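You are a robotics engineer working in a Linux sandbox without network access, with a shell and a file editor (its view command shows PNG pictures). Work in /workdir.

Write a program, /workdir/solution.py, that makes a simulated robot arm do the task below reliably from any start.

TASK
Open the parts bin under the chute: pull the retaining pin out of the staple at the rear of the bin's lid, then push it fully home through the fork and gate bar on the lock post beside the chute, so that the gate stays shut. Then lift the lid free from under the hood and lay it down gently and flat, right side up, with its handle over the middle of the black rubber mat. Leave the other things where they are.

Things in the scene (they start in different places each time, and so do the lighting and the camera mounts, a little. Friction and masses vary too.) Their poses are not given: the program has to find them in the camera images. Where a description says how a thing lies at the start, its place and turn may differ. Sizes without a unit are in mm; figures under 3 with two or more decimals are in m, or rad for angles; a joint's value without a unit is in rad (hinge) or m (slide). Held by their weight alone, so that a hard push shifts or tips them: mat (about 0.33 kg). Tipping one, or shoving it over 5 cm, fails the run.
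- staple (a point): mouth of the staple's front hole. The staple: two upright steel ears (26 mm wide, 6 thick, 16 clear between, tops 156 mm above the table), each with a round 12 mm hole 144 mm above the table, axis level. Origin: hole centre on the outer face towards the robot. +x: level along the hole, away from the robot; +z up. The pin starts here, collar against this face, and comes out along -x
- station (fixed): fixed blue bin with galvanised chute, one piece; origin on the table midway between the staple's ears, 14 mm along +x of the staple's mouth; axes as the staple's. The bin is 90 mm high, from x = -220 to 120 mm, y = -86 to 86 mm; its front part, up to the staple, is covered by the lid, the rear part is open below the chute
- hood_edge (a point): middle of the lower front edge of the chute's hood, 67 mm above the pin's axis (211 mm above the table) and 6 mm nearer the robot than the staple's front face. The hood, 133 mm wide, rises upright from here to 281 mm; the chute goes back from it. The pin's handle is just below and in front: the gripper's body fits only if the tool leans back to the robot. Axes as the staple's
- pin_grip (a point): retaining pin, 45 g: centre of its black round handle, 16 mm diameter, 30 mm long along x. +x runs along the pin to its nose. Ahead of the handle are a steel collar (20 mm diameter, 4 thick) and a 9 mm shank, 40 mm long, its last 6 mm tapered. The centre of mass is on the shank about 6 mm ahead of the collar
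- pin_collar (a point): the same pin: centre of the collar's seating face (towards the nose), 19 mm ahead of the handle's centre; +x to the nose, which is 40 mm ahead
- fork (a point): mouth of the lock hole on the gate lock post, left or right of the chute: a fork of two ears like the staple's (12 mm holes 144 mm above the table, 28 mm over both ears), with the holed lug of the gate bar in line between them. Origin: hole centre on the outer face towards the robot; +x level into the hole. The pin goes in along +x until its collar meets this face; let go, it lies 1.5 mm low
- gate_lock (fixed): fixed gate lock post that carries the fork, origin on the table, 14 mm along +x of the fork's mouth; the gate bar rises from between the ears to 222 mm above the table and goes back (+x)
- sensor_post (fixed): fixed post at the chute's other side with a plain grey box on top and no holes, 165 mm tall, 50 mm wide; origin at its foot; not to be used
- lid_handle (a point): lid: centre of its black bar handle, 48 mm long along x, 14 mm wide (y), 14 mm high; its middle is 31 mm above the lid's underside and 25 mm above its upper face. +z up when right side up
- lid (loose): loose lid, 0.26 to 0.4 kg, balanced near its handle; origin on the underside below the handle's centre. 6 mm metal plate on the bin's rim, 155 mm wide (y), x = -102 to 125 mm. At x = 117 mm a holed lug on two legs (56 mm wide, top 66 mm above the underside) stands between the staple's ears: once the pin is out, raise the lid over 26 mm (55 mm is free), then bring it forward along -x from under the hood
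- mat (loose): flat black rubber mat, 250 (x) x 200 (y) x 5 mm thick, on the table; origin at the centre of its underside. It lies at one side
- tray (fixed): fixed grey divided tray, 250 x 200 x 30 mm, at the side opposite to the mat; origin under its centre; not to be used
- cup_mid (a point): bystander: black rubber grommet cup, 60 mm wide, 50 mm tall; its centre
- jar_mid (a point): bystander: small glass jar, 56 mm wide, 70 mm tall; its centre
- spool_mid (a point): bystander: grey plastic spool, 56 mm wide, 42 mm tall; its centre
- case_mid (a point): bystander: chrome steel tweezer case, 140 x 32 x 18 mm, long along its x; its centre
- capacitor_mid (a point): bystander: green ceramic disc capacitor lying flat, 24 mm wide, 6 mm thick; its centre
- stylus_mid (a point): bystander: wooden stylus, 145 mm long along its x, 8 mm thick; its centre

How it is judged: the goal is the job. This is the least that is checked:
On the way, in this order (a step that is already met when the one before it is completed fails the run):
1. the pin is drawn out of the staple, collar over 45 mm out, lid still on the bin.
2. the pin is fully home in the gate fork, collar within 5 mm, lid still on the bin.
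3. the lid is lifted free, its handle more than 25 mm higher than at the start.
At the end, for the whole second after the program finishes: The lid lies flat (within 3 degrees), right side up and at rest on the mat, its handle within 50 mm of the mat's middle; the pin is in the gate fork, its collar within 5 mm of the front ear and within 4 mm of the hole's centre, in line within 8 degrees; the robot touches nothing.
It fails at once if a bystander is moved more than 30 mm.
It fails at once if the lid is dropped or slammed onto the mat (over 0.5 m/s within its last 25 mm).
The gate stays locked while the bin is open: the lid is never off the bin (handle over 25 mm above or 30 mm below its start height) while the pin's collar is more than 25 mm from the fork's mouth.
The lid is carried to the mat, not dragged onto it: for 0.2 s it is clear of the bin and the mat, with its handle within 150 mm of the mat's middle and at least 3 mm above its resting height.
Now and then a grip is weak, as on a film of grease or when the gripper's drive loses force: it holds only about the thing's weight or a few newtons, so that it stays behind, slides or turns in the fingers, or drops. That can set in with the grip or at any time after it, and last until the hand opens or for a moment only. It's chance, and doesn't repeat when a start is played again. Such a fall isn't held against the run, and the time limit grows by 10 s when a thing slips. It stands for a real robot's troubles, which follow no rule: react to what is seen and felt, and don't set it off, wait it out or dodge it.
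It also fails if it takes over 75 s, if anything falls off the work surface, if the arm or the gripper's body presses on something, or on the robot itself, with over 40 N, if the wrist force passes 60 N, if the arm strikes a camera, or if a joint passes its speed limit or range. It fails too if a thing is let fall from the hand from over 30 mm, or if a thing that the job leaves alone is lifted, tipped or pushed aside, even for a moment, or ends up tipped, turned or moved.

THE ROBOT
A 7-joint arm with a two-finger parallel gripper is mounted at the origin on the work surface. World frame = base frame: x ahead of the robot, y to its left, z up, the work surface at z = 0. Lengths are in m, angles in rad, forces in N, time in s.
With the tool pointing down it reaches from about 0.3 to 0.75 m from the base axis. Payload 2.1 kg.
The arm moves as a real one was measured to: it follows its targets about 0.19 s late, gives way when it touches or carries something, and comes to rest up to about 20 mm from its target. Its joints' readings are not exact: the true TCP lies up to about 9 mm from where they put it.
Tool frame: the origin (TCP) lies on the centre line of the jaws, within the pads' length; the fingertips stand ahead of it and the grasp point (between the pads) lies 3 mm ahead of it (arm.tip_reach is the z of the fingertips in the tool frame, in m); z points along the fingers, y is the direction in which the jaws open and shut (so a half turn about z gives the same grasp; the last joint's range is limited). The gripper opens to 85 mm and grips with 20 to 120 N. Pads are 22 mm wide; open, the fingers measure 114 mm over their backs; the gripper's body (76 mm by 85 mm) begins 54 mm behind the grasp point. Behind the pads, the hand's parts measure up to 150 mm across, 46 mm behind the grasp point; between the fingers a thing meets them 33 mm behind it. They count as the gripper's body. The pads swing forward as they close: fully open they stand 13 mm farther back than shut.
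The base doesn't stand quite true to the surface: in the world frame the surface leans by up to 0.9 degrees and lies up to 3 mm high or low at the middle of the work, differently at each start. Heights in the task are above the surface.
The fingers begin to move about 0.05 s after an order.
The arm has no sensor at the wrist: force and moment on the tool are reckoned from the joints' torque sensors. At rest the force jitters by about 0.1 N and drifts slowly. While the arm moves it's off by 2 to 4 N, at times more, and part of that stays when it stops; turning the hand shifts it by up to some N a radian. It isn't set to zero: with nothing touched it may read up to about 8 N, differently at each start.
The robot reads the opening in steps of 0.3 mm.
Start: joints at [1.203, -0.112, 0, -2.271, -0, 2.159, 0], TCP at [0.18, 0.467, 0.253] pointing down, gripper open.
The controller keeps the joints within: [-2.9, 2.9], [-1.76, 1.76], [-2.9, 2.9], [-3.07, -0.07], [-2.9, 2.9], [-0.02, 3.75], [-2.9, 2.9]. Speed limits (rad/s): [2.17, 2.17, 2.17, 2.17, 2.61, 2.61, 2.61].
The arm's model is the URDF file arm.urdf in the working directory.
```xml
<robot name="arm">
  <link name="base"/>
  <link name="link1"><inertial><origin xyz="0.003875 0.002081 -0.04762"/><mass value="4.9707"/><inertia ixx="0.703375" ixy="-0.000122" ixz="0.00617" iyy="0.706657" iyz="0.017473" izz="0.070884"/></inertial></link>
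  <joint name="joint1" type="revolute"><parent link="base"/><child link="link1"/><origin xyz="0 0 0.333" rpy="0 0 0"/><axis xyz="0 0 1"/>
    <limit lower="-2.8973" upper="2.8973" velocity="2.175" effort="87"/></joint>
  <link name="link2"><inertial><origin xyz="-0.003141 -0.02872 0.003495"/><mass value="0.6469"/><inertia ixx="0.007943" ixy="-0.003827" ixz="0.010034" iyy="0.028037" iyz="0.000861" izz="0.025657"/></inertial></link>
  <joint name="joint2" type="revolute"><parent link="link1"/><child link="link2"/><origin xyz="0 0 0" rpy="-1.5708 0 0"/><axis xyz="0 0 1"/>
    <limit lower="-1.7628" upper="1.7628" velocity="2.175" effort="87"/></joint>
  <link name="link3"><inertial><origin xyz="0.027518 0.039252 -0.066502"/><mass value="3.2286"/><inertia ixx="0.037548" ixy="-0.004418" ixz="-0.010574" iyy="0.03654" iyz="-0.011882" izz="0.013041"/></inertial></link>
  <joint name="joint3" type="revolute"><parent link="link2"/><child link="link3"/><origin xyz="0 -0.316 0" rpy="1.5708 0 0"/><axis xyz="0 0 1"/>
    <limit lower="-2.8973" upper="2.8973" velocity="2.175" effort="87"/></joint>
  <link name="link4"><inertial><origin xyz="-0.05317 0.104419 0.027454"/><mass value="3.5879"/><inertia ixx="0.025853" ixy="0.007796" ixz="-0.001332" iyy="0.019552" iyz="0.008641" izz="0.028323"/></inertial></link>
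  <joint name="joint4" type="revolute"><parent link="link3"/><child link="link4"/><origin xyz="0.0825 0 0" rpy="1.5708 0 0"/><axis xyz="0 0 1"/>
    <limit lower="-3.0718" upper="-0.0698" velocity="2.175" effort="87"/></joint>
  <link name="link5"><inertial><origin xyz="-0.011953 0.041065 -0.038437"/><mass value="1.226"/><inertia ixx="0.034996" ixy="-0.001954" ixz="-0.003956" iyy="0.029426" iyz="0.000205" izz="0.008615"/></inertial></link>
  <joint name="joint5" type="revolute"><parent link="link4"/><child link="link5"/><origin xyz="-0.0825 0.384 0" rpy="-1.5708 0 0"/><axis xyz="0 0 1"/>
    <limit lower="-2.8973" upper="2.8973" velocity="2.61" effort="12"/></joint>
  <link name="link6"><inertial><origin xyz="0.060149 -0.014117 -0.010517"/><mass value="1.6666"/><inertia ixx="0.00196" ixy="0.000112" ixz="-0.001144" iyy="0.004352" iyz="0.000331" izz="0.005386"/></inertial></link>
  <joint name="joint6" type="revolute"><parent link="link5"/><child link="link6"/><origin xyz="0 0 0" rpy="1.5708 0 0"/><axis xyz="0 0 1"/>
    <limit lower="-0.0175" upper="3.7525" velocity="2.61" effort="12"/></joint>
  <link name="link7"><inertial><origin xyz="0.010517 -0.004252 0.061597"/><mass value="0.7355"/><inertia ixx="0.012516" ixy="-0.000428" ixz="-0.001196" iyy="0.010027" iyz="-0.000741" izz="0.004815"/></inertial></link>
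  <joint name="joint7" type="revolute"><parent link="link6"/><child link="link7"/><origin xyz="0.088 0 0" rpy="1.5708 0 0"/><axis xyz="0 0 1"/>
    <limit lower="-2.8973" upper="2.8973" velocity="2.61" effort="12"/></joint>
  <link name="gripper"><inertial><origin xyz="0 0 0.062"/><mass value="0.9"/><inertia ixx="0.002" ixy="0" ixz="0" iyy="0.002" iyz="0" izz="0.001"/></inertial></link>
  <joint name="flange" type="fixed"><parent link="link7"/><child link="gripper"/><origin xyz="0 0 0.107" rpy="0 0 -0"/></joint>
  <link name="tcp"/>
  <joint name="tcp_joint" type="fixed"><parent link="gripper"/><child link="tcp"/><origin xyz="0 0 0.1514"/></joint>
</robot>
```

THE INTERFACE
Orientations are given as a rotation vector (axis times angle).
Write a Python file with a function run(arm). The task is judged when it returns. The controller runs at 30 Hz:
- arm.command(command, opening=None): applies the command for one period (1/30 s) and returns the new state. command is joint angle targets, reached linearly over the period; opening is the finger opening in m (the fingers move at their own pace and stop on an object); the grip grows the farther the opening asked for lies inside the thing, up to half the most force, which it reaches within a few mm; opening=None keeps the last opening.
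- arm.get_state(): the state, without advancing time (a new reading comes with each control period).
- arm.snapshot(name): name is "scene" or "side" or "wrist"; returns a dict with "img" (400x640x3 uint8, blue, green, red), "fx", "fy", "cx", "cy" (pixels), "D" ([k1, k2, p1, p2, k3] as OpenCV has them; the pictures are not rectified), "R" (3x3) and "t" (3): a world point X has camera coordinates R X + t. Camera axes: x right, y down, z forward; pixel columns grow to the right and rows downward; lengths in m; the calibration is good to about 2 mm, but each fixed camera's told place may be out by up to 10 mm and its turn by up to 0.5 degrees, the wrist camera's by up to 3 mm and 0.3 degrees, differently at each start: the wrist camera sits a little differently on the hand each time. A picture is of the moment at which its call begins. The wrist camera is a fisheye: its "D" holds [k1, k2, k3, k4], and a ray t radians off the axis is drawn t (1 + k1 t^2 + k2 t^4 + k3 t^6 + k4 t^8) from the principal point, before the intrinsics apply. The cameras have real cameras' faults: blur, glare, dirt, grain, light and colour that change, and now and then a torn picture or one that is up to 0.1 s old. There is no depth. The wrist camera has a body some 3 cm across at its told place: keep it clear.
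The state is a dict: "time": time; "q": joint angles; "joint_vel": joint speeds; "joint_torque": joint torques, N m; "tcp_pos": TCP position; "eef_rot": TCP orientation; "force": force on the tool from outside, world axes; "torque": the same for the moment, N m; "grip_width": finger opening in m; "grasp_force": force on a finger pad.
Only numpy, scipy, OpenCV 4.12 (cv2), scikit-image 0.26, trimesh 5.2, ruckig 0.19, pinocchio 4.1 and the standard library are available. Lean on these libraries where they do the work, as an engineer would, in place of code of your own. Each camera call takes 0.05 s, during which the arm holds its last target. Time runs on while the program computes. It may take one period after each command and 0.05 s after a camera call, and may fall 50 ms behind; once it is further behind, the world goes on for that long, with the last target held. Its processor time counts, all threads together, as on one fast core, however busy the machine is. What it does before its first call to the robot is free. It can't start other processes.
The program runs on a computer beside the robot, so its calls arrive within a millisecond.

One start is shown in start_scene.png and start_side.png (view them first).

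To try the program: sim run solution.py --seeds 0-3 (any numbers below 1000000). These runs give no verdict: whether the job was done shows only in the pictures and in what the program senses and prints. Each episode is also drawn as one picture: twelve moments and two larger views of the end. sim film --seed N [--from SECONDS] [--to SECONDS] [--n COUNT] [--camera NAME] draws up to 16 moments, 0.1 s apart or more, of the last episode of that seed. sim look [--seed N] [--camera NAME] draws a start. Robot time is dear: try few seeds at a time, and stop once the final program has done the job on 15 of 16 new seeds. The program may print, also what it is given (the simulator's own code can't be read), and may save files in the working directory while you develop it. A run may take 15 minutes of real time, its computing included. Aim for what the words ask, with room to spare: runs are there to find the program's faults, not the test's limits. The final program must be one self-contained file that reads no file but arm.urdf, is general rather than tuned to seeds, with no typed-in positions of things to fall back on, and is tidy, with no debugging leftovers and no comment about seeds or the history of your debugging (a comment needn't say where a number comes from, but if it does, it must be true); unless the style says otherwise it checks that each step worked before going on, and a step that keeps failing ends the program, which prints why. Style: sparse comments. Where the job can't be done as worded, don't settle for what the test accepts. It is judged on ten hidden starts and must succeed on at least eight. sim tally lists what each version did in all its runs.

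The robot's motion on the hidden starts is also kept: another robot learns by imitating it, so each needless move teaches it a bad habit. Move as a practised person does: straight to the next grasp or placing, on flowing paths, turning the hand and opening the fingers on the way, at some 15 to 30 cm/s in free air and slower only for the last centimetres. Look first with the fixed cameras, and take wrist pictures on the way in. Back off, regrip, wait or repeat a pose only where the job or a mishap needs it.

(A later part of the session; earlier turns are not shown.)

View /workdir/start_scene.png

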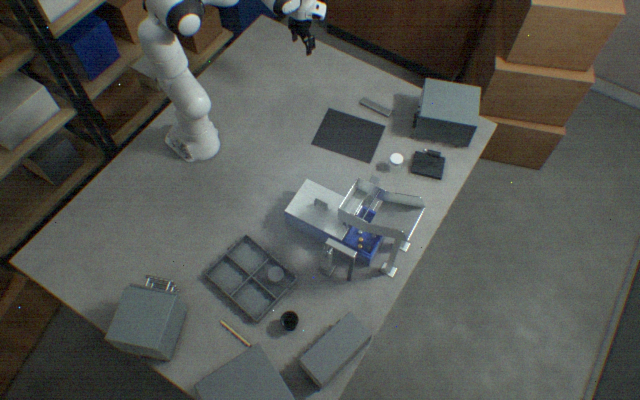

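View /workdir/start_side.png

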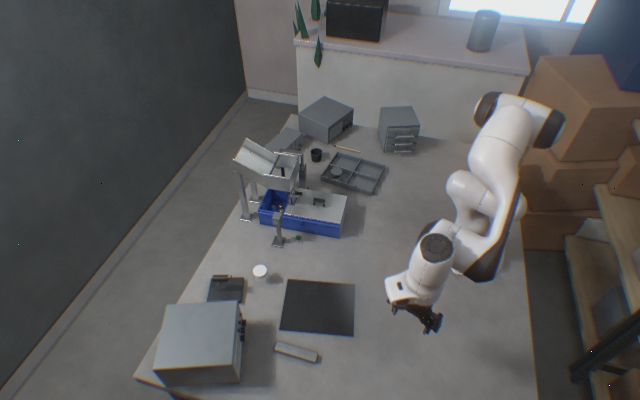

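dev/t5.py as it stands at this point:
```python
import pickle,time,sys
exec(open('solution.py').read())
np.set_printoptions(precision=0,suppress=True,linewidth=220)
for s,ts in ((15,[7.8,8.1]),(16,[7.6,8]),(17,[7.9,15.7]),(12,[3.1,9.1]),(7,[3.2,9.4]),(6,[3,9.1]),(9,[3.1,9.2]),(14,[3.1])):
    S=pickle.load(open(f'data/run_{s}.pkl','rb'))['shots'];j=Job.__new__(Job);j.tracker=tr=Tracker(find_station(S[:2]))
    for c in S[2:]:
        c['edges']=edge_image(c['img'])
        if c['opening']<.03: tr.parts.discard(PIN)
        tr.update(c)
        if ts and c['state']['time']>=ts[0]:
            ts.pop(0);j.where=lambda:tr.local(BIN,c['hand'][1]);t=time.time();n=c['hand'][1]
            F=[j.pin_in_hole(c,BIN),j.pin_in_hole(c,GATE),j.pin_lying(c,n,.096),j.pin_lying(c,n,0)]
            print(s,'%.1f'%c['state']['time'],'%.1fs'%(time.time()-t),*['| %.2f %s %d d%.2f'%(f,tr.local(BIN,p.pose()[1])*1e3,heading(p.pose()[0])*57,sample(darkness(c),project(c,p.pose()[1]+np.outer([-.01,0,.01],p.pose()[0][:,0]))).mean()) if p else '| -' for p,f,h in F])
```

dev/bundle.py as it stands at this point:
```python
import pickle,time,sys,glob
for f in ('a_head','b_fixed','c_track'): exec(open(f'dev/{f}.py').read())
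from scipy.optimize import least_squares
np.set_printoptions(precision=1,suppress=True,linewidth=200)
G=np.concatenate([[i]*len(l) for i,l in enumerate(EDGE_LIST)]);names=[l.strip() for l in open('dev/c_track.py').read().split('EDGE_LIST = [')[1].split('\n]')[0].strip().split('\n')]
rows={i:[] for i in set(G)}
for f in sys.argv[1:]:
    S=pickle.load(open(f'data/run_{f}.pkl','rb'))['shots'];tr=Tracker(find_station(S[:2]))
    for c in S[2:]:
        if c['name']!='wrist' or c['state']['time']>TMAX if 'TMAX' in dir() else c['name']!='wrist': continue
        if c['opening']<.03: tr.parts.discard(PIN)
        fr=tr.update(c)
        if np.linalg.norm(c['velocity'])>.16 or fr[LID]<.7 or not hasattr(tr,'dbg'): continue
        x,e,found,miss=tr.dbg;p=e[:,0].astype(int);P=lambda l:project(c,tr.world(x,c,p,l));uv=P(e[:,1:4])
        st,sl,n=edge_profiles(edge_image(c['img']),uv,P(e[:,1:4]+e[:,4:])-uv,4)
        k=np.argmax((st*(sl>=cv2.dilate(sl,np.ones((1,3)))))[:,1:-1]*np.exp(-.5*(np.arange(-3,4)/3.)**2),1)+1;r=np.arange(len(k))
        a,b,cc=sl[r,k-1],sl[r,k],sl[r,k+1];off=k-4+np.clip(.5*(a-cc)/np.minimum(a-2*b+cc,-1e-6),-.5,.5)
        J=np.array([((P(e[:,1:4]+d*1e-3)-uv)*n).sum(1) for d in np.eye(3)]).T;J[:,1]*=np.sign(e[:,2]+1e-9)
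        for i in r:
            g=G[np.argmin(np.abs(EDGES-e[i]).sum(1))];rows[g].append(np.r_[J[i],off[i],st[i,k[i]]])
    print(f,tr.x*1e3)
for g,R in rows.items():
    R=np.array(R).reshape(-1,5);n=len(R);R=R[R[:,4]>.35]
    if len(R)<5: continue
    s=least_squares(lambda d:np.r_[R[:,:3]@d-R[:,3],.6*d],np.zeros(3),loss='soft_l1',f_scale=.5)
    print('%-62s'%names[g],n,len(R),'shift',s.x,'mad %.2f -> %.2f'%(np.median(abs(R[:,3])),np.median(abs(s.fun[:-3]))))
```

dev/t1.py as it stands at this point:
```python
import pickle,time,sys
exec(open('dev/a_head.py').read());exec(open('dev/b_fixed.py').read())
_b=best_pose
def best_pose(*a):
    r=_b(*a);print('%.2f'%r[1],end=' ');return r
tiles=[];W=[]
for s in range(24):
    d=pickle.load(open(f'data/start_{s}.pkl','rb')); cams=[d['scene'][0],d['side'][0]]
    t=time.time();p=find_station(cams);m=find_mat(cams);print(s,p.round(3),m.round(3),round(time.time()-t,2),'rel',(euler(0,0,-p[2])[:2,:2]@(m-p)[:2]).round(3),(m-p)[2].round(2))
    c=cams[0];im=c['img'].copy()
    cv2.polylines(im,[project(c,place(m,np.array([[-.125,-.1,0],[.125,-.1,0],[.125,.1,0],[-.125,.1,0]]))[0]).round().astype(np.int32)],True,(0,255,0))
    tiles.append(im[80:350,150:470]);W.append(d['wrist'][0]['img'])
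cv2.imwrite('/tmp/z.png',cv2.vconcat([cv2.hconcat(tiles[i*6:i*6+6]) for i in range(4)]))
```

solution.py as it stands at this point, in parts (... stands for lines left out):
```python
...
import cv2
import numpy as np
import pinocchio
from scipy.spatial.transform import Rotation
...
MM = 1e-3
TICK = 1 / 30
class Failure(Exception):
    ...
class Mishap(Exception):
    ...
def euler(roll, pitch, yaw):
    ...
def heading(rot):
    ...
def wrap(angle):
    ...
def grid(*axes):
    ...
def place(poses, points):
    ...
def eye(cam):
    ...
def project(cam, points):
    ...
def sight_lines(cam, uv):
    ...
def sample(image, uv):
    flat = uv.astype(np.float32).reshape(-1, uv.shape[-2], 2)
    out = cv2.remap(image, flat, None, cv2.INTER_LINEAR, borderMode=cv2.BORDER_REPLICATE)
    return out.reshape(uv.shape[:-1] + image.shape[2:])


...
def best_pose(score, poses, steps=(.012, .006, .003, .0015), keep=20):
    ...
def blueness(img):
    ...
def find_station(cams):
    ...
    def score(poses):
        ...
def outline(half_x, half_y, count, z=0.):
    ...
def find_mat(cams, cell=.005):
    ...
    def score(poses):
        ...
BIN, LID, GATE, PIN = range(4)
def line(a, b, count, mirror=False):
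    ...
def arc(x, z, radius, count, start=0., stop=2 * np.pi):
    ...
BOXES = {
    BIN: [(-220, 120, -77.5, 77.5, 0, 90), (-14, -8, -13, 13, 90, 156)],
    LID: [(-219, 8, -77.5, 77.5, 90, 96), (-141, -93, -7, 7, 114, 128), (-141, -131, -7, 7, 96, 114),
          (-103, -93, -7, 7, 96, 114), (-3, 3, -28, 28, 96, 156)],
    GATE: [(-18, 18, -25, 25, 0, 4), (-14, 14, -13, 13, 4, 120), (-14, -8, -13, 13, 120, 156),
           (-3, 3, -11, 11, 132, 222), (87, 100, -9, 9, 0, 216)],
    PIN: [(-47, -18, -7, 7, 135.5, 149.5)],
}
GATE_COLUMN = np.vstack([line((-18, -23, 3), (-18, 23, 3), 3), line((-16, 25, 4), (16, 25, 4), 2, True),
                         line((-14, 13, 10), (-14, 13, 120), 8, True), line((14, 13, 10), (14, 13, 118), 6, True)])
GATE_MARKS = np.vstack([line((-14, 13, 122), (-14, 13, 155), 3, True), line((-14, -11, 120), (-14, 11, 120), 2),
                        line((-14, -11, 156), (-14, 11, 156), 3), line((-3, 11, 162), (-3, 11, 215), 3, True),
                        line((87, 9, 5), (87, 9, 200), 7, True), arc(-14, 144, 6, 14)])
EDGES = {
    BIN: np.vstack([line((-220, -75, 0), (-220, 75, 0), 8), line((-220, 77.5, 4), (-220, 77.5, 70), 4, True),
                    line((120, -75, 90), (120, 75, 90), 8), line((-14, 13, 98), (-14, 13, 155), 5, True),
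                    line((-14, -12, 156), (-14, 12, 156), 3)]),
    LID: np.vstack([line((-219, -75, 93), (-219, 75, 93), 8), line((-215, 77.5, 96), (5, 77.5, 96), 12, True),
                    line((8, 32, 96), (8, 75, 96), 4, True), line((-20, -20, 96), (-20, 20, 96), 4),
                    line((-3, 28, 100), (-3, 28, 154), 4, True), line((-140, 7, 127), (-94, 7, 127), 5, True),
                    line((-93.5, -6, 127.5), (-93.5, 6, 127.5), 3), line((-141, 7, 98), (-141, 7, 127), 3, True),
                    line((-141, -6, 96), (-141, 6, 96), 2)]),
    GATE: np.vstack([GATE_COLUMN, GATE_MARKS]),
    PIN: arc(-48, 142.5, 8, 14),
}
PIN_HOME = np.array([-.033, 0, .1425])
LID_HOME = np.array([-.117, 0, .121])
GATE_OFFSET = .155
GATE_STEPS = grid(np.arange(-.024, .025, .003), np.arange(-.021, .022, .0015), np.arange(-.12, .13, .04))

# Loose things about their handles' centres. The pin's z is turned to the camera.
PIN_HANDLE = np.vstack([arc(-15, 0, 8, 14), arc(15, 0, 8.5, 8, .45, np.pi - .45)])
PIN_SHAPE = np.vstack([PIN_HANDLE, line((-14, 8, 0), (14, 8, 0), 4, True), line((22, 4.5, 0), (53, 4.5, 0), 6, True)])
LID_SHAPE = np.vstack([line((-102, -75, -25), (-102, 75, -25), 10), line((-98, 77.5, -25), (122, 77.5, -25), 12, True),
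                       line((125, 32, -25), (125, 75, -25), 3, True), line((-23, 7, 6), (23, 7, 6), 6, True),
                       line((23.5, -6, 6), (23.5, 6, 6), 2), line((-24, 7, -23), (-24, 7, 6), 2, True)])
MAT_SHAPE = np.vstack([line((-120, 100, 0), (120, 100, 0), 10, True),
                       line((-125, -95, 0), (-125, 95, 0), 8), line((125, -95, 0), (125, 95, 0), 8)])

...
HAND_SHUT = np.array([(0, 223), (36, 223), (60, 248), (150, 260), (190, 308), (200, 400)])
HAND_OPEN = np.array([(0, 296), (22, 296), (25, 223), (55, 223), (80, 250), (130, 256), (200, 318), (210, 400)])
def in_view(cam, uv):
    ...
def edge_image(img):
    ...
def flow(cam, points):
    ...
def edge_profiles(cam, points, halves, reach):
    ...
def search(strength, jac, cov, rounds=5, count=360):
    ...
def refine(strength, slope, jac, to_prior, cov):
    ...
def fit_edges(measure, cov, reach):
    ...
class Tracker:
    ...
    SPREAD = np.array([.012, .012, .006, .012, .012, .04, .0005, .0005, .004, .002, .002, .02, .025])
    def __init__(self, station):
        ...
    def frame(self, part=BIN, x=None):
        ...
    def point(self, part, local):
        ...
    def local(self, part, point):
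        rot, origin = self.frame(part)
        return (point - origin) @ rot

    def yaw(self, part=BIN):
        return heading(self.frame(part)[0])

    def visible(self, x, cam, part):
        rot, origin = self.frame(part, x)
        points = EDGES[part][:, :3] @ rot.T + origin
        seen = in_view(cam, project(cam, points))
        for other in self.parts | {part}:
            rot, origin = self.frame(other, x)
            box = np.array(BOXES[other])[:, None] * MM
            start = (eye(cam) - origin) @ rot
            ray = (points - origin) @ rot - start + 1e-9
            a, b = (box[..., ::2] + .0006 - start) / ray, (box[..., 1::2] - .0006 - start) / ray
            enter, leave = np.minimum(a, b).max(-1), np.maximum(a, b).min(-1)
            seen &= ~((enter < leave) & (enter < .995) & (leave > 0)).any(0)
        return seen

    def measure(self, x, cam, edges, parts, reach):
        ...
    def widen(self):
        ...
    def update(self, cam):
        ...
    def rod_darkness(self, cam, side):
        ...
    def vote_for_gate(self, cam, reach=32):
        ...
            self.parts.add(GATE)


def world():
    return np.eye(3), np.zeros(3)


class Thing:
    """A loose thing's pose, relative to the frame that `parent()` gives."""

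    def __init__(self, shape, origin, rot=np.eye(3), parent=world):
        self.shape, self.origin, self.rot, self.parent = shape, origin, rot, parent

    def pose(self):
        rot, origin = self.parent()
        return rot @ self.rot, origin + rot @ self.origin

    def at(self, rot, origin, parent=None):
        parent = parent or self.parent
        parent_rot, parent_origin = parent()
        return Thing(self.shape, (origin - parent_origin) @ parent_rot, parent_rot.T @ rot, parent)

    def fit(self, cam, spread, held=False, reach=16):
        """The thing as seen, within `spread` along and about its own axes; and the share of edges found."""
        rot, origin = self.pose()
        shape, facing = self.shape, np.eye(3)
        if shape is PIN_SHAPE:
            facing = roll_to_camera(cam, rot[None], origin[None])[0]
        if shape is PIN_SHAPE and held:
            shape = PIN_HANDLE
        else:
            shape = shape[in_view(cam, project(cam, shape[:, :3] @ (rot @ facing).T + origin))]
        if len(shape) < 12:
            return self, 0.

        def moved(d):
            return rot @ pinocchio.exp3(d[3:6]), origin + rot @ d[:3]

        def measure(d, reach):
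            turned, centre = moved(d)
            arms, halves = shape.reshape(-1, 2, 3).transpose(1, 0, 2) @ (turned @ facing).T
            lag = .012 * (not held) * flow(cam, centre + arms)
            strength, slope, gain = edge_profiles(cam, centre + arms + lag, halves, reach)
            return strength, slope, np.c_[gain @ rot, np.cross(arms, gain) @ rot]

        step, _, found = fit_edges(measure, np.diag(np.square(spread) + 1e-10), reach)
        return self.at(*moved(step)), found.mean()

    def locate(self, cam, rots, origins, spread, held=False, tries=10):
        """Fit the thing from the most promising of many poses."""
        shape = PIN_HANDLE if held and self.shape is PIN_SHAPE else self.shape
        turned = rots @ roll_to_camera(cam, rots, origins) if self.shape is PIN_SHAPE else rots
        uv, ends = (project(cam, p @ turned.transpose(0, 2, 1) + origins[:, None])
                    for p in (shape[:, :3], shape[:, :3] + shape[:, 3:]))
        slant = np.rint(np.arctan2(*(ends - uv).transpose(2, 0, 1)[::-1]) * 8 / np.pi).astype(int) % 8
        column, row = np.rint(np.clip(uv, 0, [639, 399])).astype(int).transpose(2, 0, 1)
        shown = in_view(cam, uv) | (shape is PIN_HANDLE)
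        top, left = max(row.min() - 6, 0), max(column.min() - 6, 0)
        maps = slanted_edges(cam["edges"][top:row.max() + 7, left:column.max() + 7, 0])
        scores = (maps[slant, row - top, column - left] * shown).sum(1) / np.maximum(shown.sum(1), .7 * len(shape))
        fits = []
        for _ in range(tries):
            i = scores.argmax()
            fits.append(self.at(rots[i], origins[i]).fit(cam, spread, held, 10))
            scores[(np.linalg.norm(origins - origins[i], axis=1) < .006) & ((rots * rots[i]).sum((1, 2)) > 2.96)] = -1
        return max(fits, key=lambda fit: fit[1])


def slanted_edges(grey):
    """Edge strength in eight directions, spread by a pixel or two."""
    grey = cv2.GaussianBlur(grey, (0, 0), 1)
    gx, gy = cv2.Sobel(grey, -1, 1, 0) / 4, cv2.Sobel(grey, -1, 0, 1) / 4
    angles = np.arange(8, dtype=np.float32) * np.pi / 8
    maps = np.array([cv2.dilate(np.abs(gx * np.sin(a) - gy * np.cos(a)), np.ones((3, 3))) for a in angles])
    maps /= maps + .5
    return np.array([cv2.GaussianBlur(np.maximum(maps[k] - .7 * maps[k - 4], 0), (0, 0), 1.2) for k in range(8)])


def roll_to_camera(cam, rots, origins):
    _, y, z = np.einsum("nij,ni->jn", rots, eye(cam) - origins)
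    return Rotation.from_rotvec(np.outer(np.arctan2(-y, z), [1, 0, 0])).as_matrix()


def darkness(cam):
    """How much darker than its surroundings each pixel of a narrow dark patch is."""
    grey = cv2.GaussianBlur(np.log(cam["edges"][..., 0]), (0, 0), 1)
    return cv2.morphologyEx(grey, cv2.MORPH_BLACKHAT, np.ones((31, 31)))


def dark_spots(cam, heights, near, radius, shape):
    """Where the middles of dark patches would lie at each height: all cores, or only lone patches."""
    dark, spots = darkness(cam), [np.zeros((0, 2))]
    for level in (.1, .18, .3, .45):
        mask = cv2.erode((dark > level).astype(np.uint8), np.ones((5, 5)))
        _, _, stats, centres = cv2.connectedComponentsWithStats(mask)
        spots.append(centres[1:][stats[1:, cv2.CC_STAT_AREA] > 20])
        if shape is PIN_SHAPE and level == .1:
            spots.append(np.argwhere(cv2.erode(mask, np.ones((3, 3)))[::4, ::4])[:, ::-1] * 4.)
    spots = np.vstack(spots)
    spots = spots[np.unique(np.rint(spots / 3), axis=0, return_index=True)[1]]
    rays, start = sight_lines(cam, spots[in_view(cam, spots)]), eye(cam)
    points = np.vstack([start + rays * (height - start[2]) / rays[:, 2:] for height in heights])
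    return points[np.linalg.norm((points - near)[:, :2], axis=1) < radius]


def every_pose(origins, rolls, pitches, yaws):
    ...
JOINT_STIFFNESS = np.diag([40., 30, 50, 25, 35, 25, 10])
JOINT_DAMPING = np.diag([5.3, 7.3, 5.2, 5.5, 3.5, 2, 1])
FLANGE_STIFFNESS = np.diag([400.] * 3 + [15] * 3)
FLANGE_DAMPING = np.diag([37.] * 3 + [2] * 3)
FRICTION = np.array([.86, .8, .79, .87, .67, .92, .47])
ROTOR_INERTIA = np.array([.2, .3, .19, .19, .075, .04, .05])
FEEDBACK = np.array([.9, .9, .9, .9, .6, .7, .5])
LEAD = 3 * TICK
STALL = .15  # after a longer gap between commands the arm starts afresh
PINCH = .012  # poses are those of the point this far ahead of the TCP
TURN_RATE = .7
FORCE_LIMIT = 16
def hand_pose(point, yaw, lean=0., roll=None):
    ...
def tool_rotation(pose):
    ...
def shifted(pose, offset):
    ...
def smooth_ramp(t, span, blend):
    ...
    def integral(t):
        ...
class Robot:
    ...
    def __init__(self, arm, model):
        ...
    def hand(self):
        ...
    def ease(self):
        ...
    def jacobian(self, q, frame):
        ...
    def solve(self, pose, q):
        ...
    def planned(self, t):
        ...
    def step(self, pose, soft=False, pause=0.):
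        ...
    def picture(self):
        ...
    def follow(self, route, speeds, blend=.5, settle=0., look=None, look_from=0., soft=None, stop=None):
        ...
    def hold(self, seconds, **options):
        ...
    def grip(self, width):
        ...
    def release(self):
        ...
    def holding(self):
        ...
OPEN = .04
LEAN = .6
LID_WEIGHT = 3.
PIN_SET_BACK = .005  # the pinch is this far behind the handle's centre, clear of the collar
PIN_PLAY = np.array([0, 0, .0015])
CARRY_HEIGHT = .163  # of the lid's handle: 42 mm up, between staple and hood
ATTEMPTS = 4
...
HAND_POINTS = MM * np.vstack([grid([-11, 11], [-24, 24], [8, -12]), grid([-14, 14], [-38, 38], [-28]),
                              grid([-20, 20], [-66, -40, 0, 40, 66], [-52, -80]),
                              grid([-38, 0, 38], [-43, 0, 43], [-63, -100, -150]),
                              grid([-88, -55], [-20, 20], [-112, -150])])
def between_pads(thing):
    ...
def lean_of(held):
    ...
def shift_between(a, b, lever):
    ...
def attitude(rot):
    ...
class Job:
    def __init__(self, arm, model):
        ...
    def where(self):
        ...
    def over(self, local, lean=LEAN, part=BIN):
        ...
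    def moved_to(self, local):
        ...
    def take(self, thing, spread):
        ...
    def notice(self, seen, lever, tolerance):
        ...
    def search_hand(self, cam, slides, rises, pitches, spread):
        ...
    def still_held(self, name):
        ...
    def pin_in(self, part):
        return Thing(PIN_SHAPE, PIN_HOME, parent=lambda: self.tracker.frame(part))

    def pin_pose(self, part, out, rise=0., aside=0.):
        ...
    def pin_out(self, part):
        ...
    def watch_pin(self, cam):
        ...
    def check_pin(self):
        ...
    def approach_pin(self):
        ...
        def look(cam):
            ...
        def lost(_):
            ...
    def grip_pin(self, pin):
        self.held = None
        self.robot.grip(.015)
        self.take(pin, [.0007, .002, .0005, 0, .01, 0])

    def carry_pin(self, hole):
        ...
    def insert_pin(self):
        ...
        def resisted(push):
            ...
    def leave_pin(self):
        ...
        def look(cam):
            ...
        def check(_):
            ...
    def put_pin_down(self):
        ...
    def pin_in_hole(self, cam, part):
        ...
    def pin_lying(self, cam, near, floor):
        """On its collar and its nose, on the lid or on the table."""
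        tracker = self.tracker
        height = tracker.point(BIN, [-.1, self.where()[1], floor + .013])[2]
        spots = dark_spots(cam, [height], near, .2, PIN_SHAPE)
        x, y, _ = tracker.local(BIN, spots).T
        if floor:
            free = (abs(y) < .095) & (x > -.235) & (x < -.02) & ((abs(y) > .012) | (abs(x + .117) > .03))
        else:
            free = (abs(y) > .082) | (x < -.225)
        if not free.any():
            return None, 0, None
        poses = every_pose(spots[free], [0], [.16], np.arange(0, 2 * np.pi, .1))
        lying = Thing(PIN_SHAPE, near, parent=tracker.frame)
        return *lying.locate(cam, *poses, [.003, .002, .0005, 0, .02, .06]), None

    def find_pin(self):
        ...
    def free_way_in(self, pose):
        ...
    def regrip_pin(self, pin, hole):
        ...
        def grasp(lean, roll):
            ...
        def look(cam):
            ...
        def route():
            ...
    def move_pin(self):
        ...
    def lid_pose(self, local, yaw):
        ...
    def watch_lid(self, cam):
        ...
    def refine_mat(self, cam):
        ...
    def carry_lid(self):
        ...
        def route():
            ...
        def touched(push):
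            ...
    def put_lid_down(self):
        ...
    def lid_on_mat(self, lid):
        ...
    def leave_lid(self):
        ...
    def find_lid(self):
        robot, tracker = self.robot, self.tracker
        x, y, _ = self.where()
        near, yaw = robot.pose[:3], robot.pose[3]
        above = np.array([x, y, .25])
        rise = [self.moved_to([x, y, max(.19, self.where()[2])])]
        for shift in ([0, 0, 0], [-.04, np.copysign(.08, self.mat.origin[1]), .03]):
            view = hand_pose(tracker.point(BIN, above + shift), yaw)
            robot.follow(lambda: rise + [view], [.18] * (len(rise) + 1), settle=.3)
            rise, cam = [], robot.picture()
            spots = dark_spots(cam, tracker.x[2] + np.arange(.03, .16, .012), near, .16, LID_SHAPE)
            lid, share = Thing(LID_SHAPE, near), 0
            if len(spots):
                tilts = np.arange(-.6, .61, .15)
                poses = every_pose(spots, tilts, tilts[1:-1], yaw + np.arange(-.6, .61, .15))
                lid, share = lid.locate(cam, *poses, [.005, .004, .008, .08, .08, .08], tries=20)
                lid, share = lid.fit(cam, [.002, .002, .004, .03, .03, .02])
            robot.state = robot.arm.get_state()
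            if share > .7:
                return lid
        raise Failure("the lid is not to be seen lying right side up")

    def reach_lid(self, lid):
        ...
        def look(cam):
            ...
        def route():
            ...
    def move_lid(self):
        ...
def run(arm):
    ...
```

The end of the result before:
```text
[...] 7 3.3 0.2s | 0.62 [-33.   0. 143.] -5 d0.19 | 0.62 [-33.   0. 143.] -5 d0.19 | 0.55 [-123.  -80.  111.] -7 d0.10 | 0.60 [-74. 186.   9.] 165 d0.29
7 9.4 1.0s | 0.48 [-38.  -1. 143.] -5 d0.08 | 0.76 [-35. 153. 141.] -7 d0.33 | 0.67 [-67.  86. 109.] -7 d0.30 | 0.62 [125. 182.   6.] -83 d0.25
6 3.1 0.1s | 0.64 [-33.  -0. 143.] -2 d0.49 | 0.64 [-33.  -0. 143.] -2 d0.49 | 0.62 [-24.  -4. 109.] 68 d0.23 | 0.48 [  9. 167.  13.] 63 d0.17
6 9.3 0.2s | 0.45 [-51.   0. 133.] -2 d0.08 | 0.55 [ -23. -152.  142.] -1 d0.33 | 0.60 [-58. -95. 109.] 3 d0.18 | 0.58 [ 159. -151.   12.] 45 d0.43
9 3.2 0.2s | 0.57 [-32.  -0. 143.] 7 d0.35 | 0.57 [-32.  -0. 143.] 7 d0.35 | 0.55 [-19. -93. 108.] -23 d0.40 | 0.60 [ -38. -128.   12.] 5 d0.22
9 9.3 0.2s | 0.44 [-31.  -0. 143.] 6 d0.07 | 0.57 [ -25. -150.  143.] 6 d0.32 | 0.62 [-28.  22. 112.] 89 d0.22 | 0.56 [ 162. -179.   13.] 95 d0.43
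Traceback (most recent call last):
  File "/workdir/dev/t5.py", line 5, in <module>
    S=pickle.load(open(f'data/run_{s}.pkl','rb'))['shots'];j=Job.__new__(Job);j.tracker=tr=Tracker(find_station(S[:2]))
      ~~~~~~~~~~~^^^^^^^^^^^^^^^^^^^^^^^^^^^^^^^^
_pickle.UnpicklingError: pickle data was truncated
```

```bash
cd /workdir; rm data/run_14.pkl; python - <<'E'
s=open('dev/c_track.py').read()
s=s.replace('''def darkness(cam):''','''def handle_contrast(cam, rots, origins):
    """From -1 to 1: is the pin's handle darker than what lies to its left, its right and behind it?"""
    spots = np.vstack([grid([-11, -3], [-3, 0, 3], [0]), grid([-12, -7, -2, 3, 8, 12], [12], [0]),
                       grid([-12, -7, -2, 3, 8, 12], [-12], [0]), grid([-21, -24], [-3, 0, 3], [-6])]) * MM
    turned = rots @ roll_to_camera(cam, rots, origins)
    uv = project(cam, spots @ turned.transpose(0, 2, 1) + origins[:, None])
    bright = np.log(cv2.GaussianBlur(cam["img"], (0, 0), .8).max(2) + np.float32(6))
    inside, *around = sample(bright, uv.reshape(-1, 4, 6, 2).transpose(1, 0, 2, 3).reshape(4, -1, 2)[..., None, :]
                             .reshape(-1, 24, 2)).reshape(4, -1, 6).mean(2)
    return np.tanh((np.min(around, 0) - inside) / .4)


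def darkness(cam):''').replace('''sample(bright, uv.reshape(-1, 4, 6, 2).transpose(1, 0, 2, 3).reshape(4, -1, 2)[..., None, :]
                             .reshape(-1, 24, 2)).reshape(4, -1, 6).mean(2)''','''sample(bright, uv).reshape(-1, 4, 6).mean(2).T''')
s=s.replace('''    def visible(self, x, cam, part):
        rot, origin = self.frame(part, x)
        points = EDGES[part][:, :3] @ rot.T + origin
        seen = in_view(cam, project(cam, points))
        for other in self.parts | {part}:
''','''    def visible(self, x, cam, part):
        rot, origin = self.frame(part, x)
        return self.in_sight(x, cam, EDGES[part][:, :3] @ rot.T + origin, self.parts | {part})

    def in_sight(self, x, cam, points, parts):
        seen = in_view(cam, project(cam, points))
        for other in parts:
''')
s=s.replace('''        else:
            shape = shape[in_view''','''        else:
            shape = shape[in_view''')
# shapes carry whether they are round
s=s.replace('''PIN_HANDLE = np.vstack([arc(-15, 0, 8, 14), arc(15, 0, 8.5, 8, .45, np.pi - .45)])
PIN_SHAPE = np.vstack([PIN_HANDLE, line((-14, 8, 0), (14, 8, 0), 4, True), line((22, 4.5, 0), (53, 4.5, 0), 6, True)])''','''PIN_HELD = np.vstack([arc(-15, 0, 8, 14), arc(15, 0, 8.5, 8, .45, np.pi - .45)])
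PIN_IN_HOLE = np.vstack([PIN_HELD, line((-14, 8, 0), (14, 8, 0), 4, True)])
PIN_LYING = np.vstack([arc(-15, 0, 8, 10), arc(15, 0, 8.5, 6, .45, np.pi - .45), line((-14, 8, 0), (14, 8, 0), 4, True),
                       line((22, 4.5, 0), (53, 4.5, 0), 7, True), line((59, -2, 0), (59, 2, 0), 2)])''')
a=s.index('class Thing:');b=s.index('def slanted_edges')
s=s[:a]+'''class Thing:
    """A loose thing's edges and pose, relative to the frame that `parent()` gives."""

    def __init__(self, shape, origin, rot=np.eye(3), parent=world):
        self.shape, self.origin, self.rot, self.parent = shape, origin, rot, parent
        self.is_pin = any(shape is s for s in (PIN_HELD, PIN_IN_HOLE, PIN_LYING))

    def pose(self):
        rot, origin = self.parent()
        return rot @ self.rot, origin + rot @ self.origin

    def at(self, rot, origin, parent=None):
        parent = parent or self.parent
        parent_rot, parent_origin = parent()
        return Thing(self.shape, (origin - parent_origin) @ parent_rot, parent_rot.T @ rot, parent)

    def shown(self, cam, uv):
        return in_view(cam, uv) | (self.shape is PIN_HELD)

    def fit(self, cam, spread, held=False, reach=16):
        """The thing as seen, within `spread` along and about its own axes; and the share of edges found."""
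        rot, origin = self.pose()
        facing = roll_to_camera(cam, rot[None], origin[None])[0] if self.is_pin else np.eye(3)
        shape = self.shape[self.shown(cam, project(cam, self.shape[:, :3] @ (rot @ facing).T + origin))]
        if len(shape) < 12:
            return self, 0.

        def moved(d):
            return rot @ pinocchio.exp3(d[3:6]), origin + rot @ d[:3]

        def measure(d, reach):
            turned, centre = moved(d)
            arms, halves = shape.reshape(-1, 2, 3).transpose(1, 0, 2) @ (turned @ facing).T
            lag = .012 * (not held) * flow(cam, centre + arms)
            strength, slope, gain = edge_profiles(cam, centre + arms + lag, halves, reach)
            return strength, slope, np.c_[gain @ rot, np.cross(arms, gain) @ rot]

        step, _, found = fit_edges(measure, np.diag(np.square(spread) + 1e-10), reach)
        return self.at(*moved(step)), found.mean()

    def locate(self, cam, rots, origins, spread, held=False, tries=10):
        """Fit the thing from the most promising of many poses; the best fit and its merit."""
        def merit(share, rots, origins):
            return .6 * share + .4 * handle_contrast(cam, rots, origins) if self.is_pin and not held else share

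        turned = rots @ roll_to_camera(cam, rots, origins) if self.is_pin else rots
        uv, ends = (project(cam, p @ turned.transpose(0, 2, 1) + origins[:, None])
                    for p in (self.shape[:, :3], self.shape[:, :3] + self.shape[:, 3:]))
        along = ends - uv
        slant = np.rint(np.arctan2(along[..., 1], along[..., 0]) * 8 / np.pi).astype(int) % 8
        column, row = np.rint(np.clip(uv, 0, [639, 399])).astype(int).transpose(2, 0, 1)
        top, left = max(row.min() - 6, 0), max(column.min() - 6, 0)
        maps = slanted_edges(cam["edges"][top:row.max() + 7, left:column.max() + 7, 0])
        shown = self.shown(cam, uv)
        support = (maps[slant, row - top, column - left] * shown).sum(1)
        scores = merit(2 * support / np.maximum(shown.sum(1), .7 * len(self.shape)), rots, origins)
        fits = []
        for _ in range(tries):
            i = scores.argmax()
            scores[(np.linalg.norm(origins - origins[i], axis=1) < .006) & ((rots * rots[i]).sum((1, 2)) > 2.96)] = -1
            thing, share = self.at(rots[i], origins[i]).fit(cam, spread, held, 10)
            fits.append((thing, np.mean(merit(share, *(a[None] for a in thing.pose())))))
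        return max(fits, key=lambda fit: fit[1])


'''+s[b:]
s=s.replace("radius, shape):","radius, cores=False):").replace("if shape is PIN_SHAPE and level","if cores and level").replace("at each height: all cores, or only lone patches.","at each height; `cores` adds points all over them.")
s=s.replace('''    flat = uv.astype''','''    flat = uv.astype''')
open('dev/c_track.py','w').write(s)
s=open('dev/a_head.py').read()
s=s.replace('''    out = cv2.remap(image, flat, None, cv2.INTER_LINEAR, borderMode=cv2.BORDER_REPLICATE)
''','''    out = np.vstack([cv2.remap(image, part, None, cv2.INTER_LINEAR, borderMode=cv2.BORDER_REPLICATE)
                     for part in np.array_split(flat, len(flat) // 30000 + 1)])
''')
open('dev/a_head.py','w').write(s)
s=open('dev/e_job.py').read()
s=s.replace("Thing(PIN_SHAPE, PIN_HOME","Thing(PIN_IN_HOLE, PIN_HOME").replace("Thing(PIN_SHAPE, near","Thing(PIN_LYING, near").replace("near, .2, PIN_SHAPE)","near, .2, cores=True)").replace(", .16, LID_SHAPE)",", .16)")
s=s.replace("self.take(pin, [","self.take(Thing(PIN_HELD, pin.origin, pin.rot, pin.parent), [")
a=s.index("        x, y, _ = tracker.local(BIN, spots).T");b=s.index("        lying = Thing(PIN_LYING")
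s=s[:a]+'''        rots, origins = every_pose(spots, [0], [.16], np.arange(0, 2 * np.pi, .1))
        x, y, _ = tracker.local(BIN, origins + .025 * rots[:, :, 0]).T
        free = ((abs(y) < .08) & (abs(x + .11) < .11)) == (floor > 0)
        for along in (-.01, .02, .04):
            free &= tracker.in_sight(tracker.x, cam, origins + along * rots[:, :, 0], tracker.parts)
        if not free.any():
            return None, 0, None
'''+s[b:].replace("cam, *poses, [.003, .002, .0005","cam, rots[free], origins[free], [.003, .002, .0005")
open('dev/e_job.py','w').write(s)
E
cat dev/[a-e]_*.py > solution.py; sed -i 's/,(14,\[3.1\])/,(13,[3.1,9.4]),(4,[3.1,9.2]),(10,[3,9])/; s/            F=\[/            if GATE not in tr.parts: tr.x[10]=.155*(2*tr.rods.argmax()-1)\n            F=[/' dev/t5.py; OMP_NUM_THREADS=1 python dev/t5.py
```

```text
15 7.9 2.0s | 0.23 [-45.   0. 143.] -10 d0.12 | 0.13 [-42. 160. 124.] -12 d0.36 | 0.57 [-24.  21. 109.] -96 d0.33 | 0.74 [-15. 121.  12.] 104 d0.75
15 8.1 1.2s | 0.30 [-43.  -0. 143.] -10 d0.12 | 0.15 [-43. 160. 124.] -12 d0.39 | 0.58 [-24.  20. 109.] -96 d0.29 | 0.72 [-14. 121.  12.] 104 d0.74
16 7.6 0.5s | 0.43 [-37.  -1. 143.] -2 d0.18 | 0.37 [-35. 159. 139.] -4 d0.11 | 0.82 [-72.  72. 107.] -57 d0.38 | 0.48 [-209.   88.   14.] -2 d0.13
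16 8.0 0.6s | 0.45 [-34.  -1. 143.] -3 d0.14 | 0.31 [-62. 158. 142.] -3 d0.08 | 0.83 [-72.  72. 108.] -58 d0.34 | 0.44 [32. 87. 11.] -10 d0.18
17 8.0 0.8s | 0.64 [-45.  -0. 143.] -2 d0.56 | 0.24 [-36. 158. 139.] -4 d0.29 | 0.71 [-26.   6. 110.] 64 d0.42 | 0.76 [-55. 132.  12.] -15 d0.68
17 15.8 1.8s | 0.50 [-41.  -0. 142.] -2 d0.40 | 0.28 [-37. 158. 143.] -4 d0.29 | 0.70 [-27.   6. 110.] 61 d0.48 | 0.69 [-198.  148.   15.] 3 d0.50
12 3.3 0.6s | 0.94 [-32.   0. 143.] -7 d0.80 | 0.43 [-45. 161. 142.] -9 d0.74 | 0.60 [-37.  83. 109.] -90 d0.50 | 0.67 [ -12. -121.    9.] -6 d0.37
12 9.2 0.8s | 0.35 [-31.   1. 134.] -7 d0.27 | 0.89 [-41. 156. 142.] -8 d0.66 | 0.58 [-134.   38.  109.] -38 d0.29 | 0.51 [-65. 111.  12.] 11 d0.33
7 3.3 0.5s | 0.63 [-33.   0. 143.] -5 d0.20 | 0.30 [-35. 155. 134.] -5 d0.25 | 0.55 [-130.   -3.  110.] -17 d0.27 | 0.51 [-211.  173.   13.] 132 d0.49
7 9.4 2.3s | 0.41 [-31.   0. 134.] -6 d0.32 | 0.58 [-40. 152. 143.] -6 d0.34 | 0.52 [-108.   22.  111.] -54 d0.40 | 0.69 [ 98. 283.   6.] 122 d0.39
6 3.1 0.4s | 0.86 [-33.  -0. 143.] -2 d0.49 | 0.13 [ -47. -155.  136.] -2 d0.00 | 0.59 [-30.   4. 109.] -83 d0.44 | 0.41 [  15. -127.   12.] 3 d0.19
6 9.3 0.5s | 0.39 [-34.  -0. 133.] -2 d0.25 | 0.78 [ -23. -152.  142.] -1 d0.33 | 0.56 [-16. -32. 110.] -85 d0.23 | 0.53 [-126.  -87.   14.] -21 d0.21
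9 3.2 0.5s | 0.83 [-32.  -0. 143.] 6 d0.35 | 0.39 [ -35. -155.  142.] 6 d0.17 | 0.52 [-21. -84. 108.] 78 d0.23 | 0.52 [  10. -131.   12.] -15 d0.17
9 9.3 0.5s | 0.39 [-37.   0. 131.] 6 d0.31 | 0.77 [ -25. -150.  143.] 6 d0.32 | 0.57 [-104.  -24.  111.] 62 d0.34 | 0.42 [  -3. -317.   11.] -49 d0.18
13 3.2 0.6s | 0.91 [-32.   0. 143.] -5 d0.52 | 0.05 [-59. 160. 143.] -4 d0.00 | 0.71 [-85.  81. 109.] -3 d0.36 | 0.65 [-10. 130.  13.] 124 d0.42
13 9.5 0.7s | 0.38 [-32.   0. 143.] -5 d0.20 | 0.88 [-35. 159. 141.] -5 d0.54 | 0.56 [-123.   32.  110.] 169 d0.42 | 0.57 [-0. 97. 12.] 80 d0.41
4 3.2 0.5s | 0.90 [-34.  -0. 143.] -9 d0.57 | 0.56 [-37. 160. 125.] -11 d0.79 | 0.57 [-25.  79. 109.] -77 d0.27 | 0.48 [-11. 130.  13.] -12 d0.23
4 9.3 0.7s | 0.41 [-34.   0. 133.] -8 d0.26 | 0.90 [-24. 155. 142.] -10 d0.41 | 0.55 [-104.   16.  108.] -57 d0.48 | 0.56 [ 91. 290.  12.] -21 d1.38
10 3.1 0.5s | 0.91 [-32.  -0. 143.] -7 d0.61 | 0.08 [-51. 152. 143.] -7 d0.01 | 0.69 [-25.  85. 109.] -93 d0.35 | 0.39 [ 46. 126.  12.] 171 d0.29
10 9.2 0.7s | 0.25 [-38.   1. 136.] -7 d0.19 | 0.74 [-28. 153. 143.] -8 d0.55 | 0.54 [-121.   22.  109.] -177 d0.24 | 0.65 [-22. 320.  12.] 46 d0.92
```

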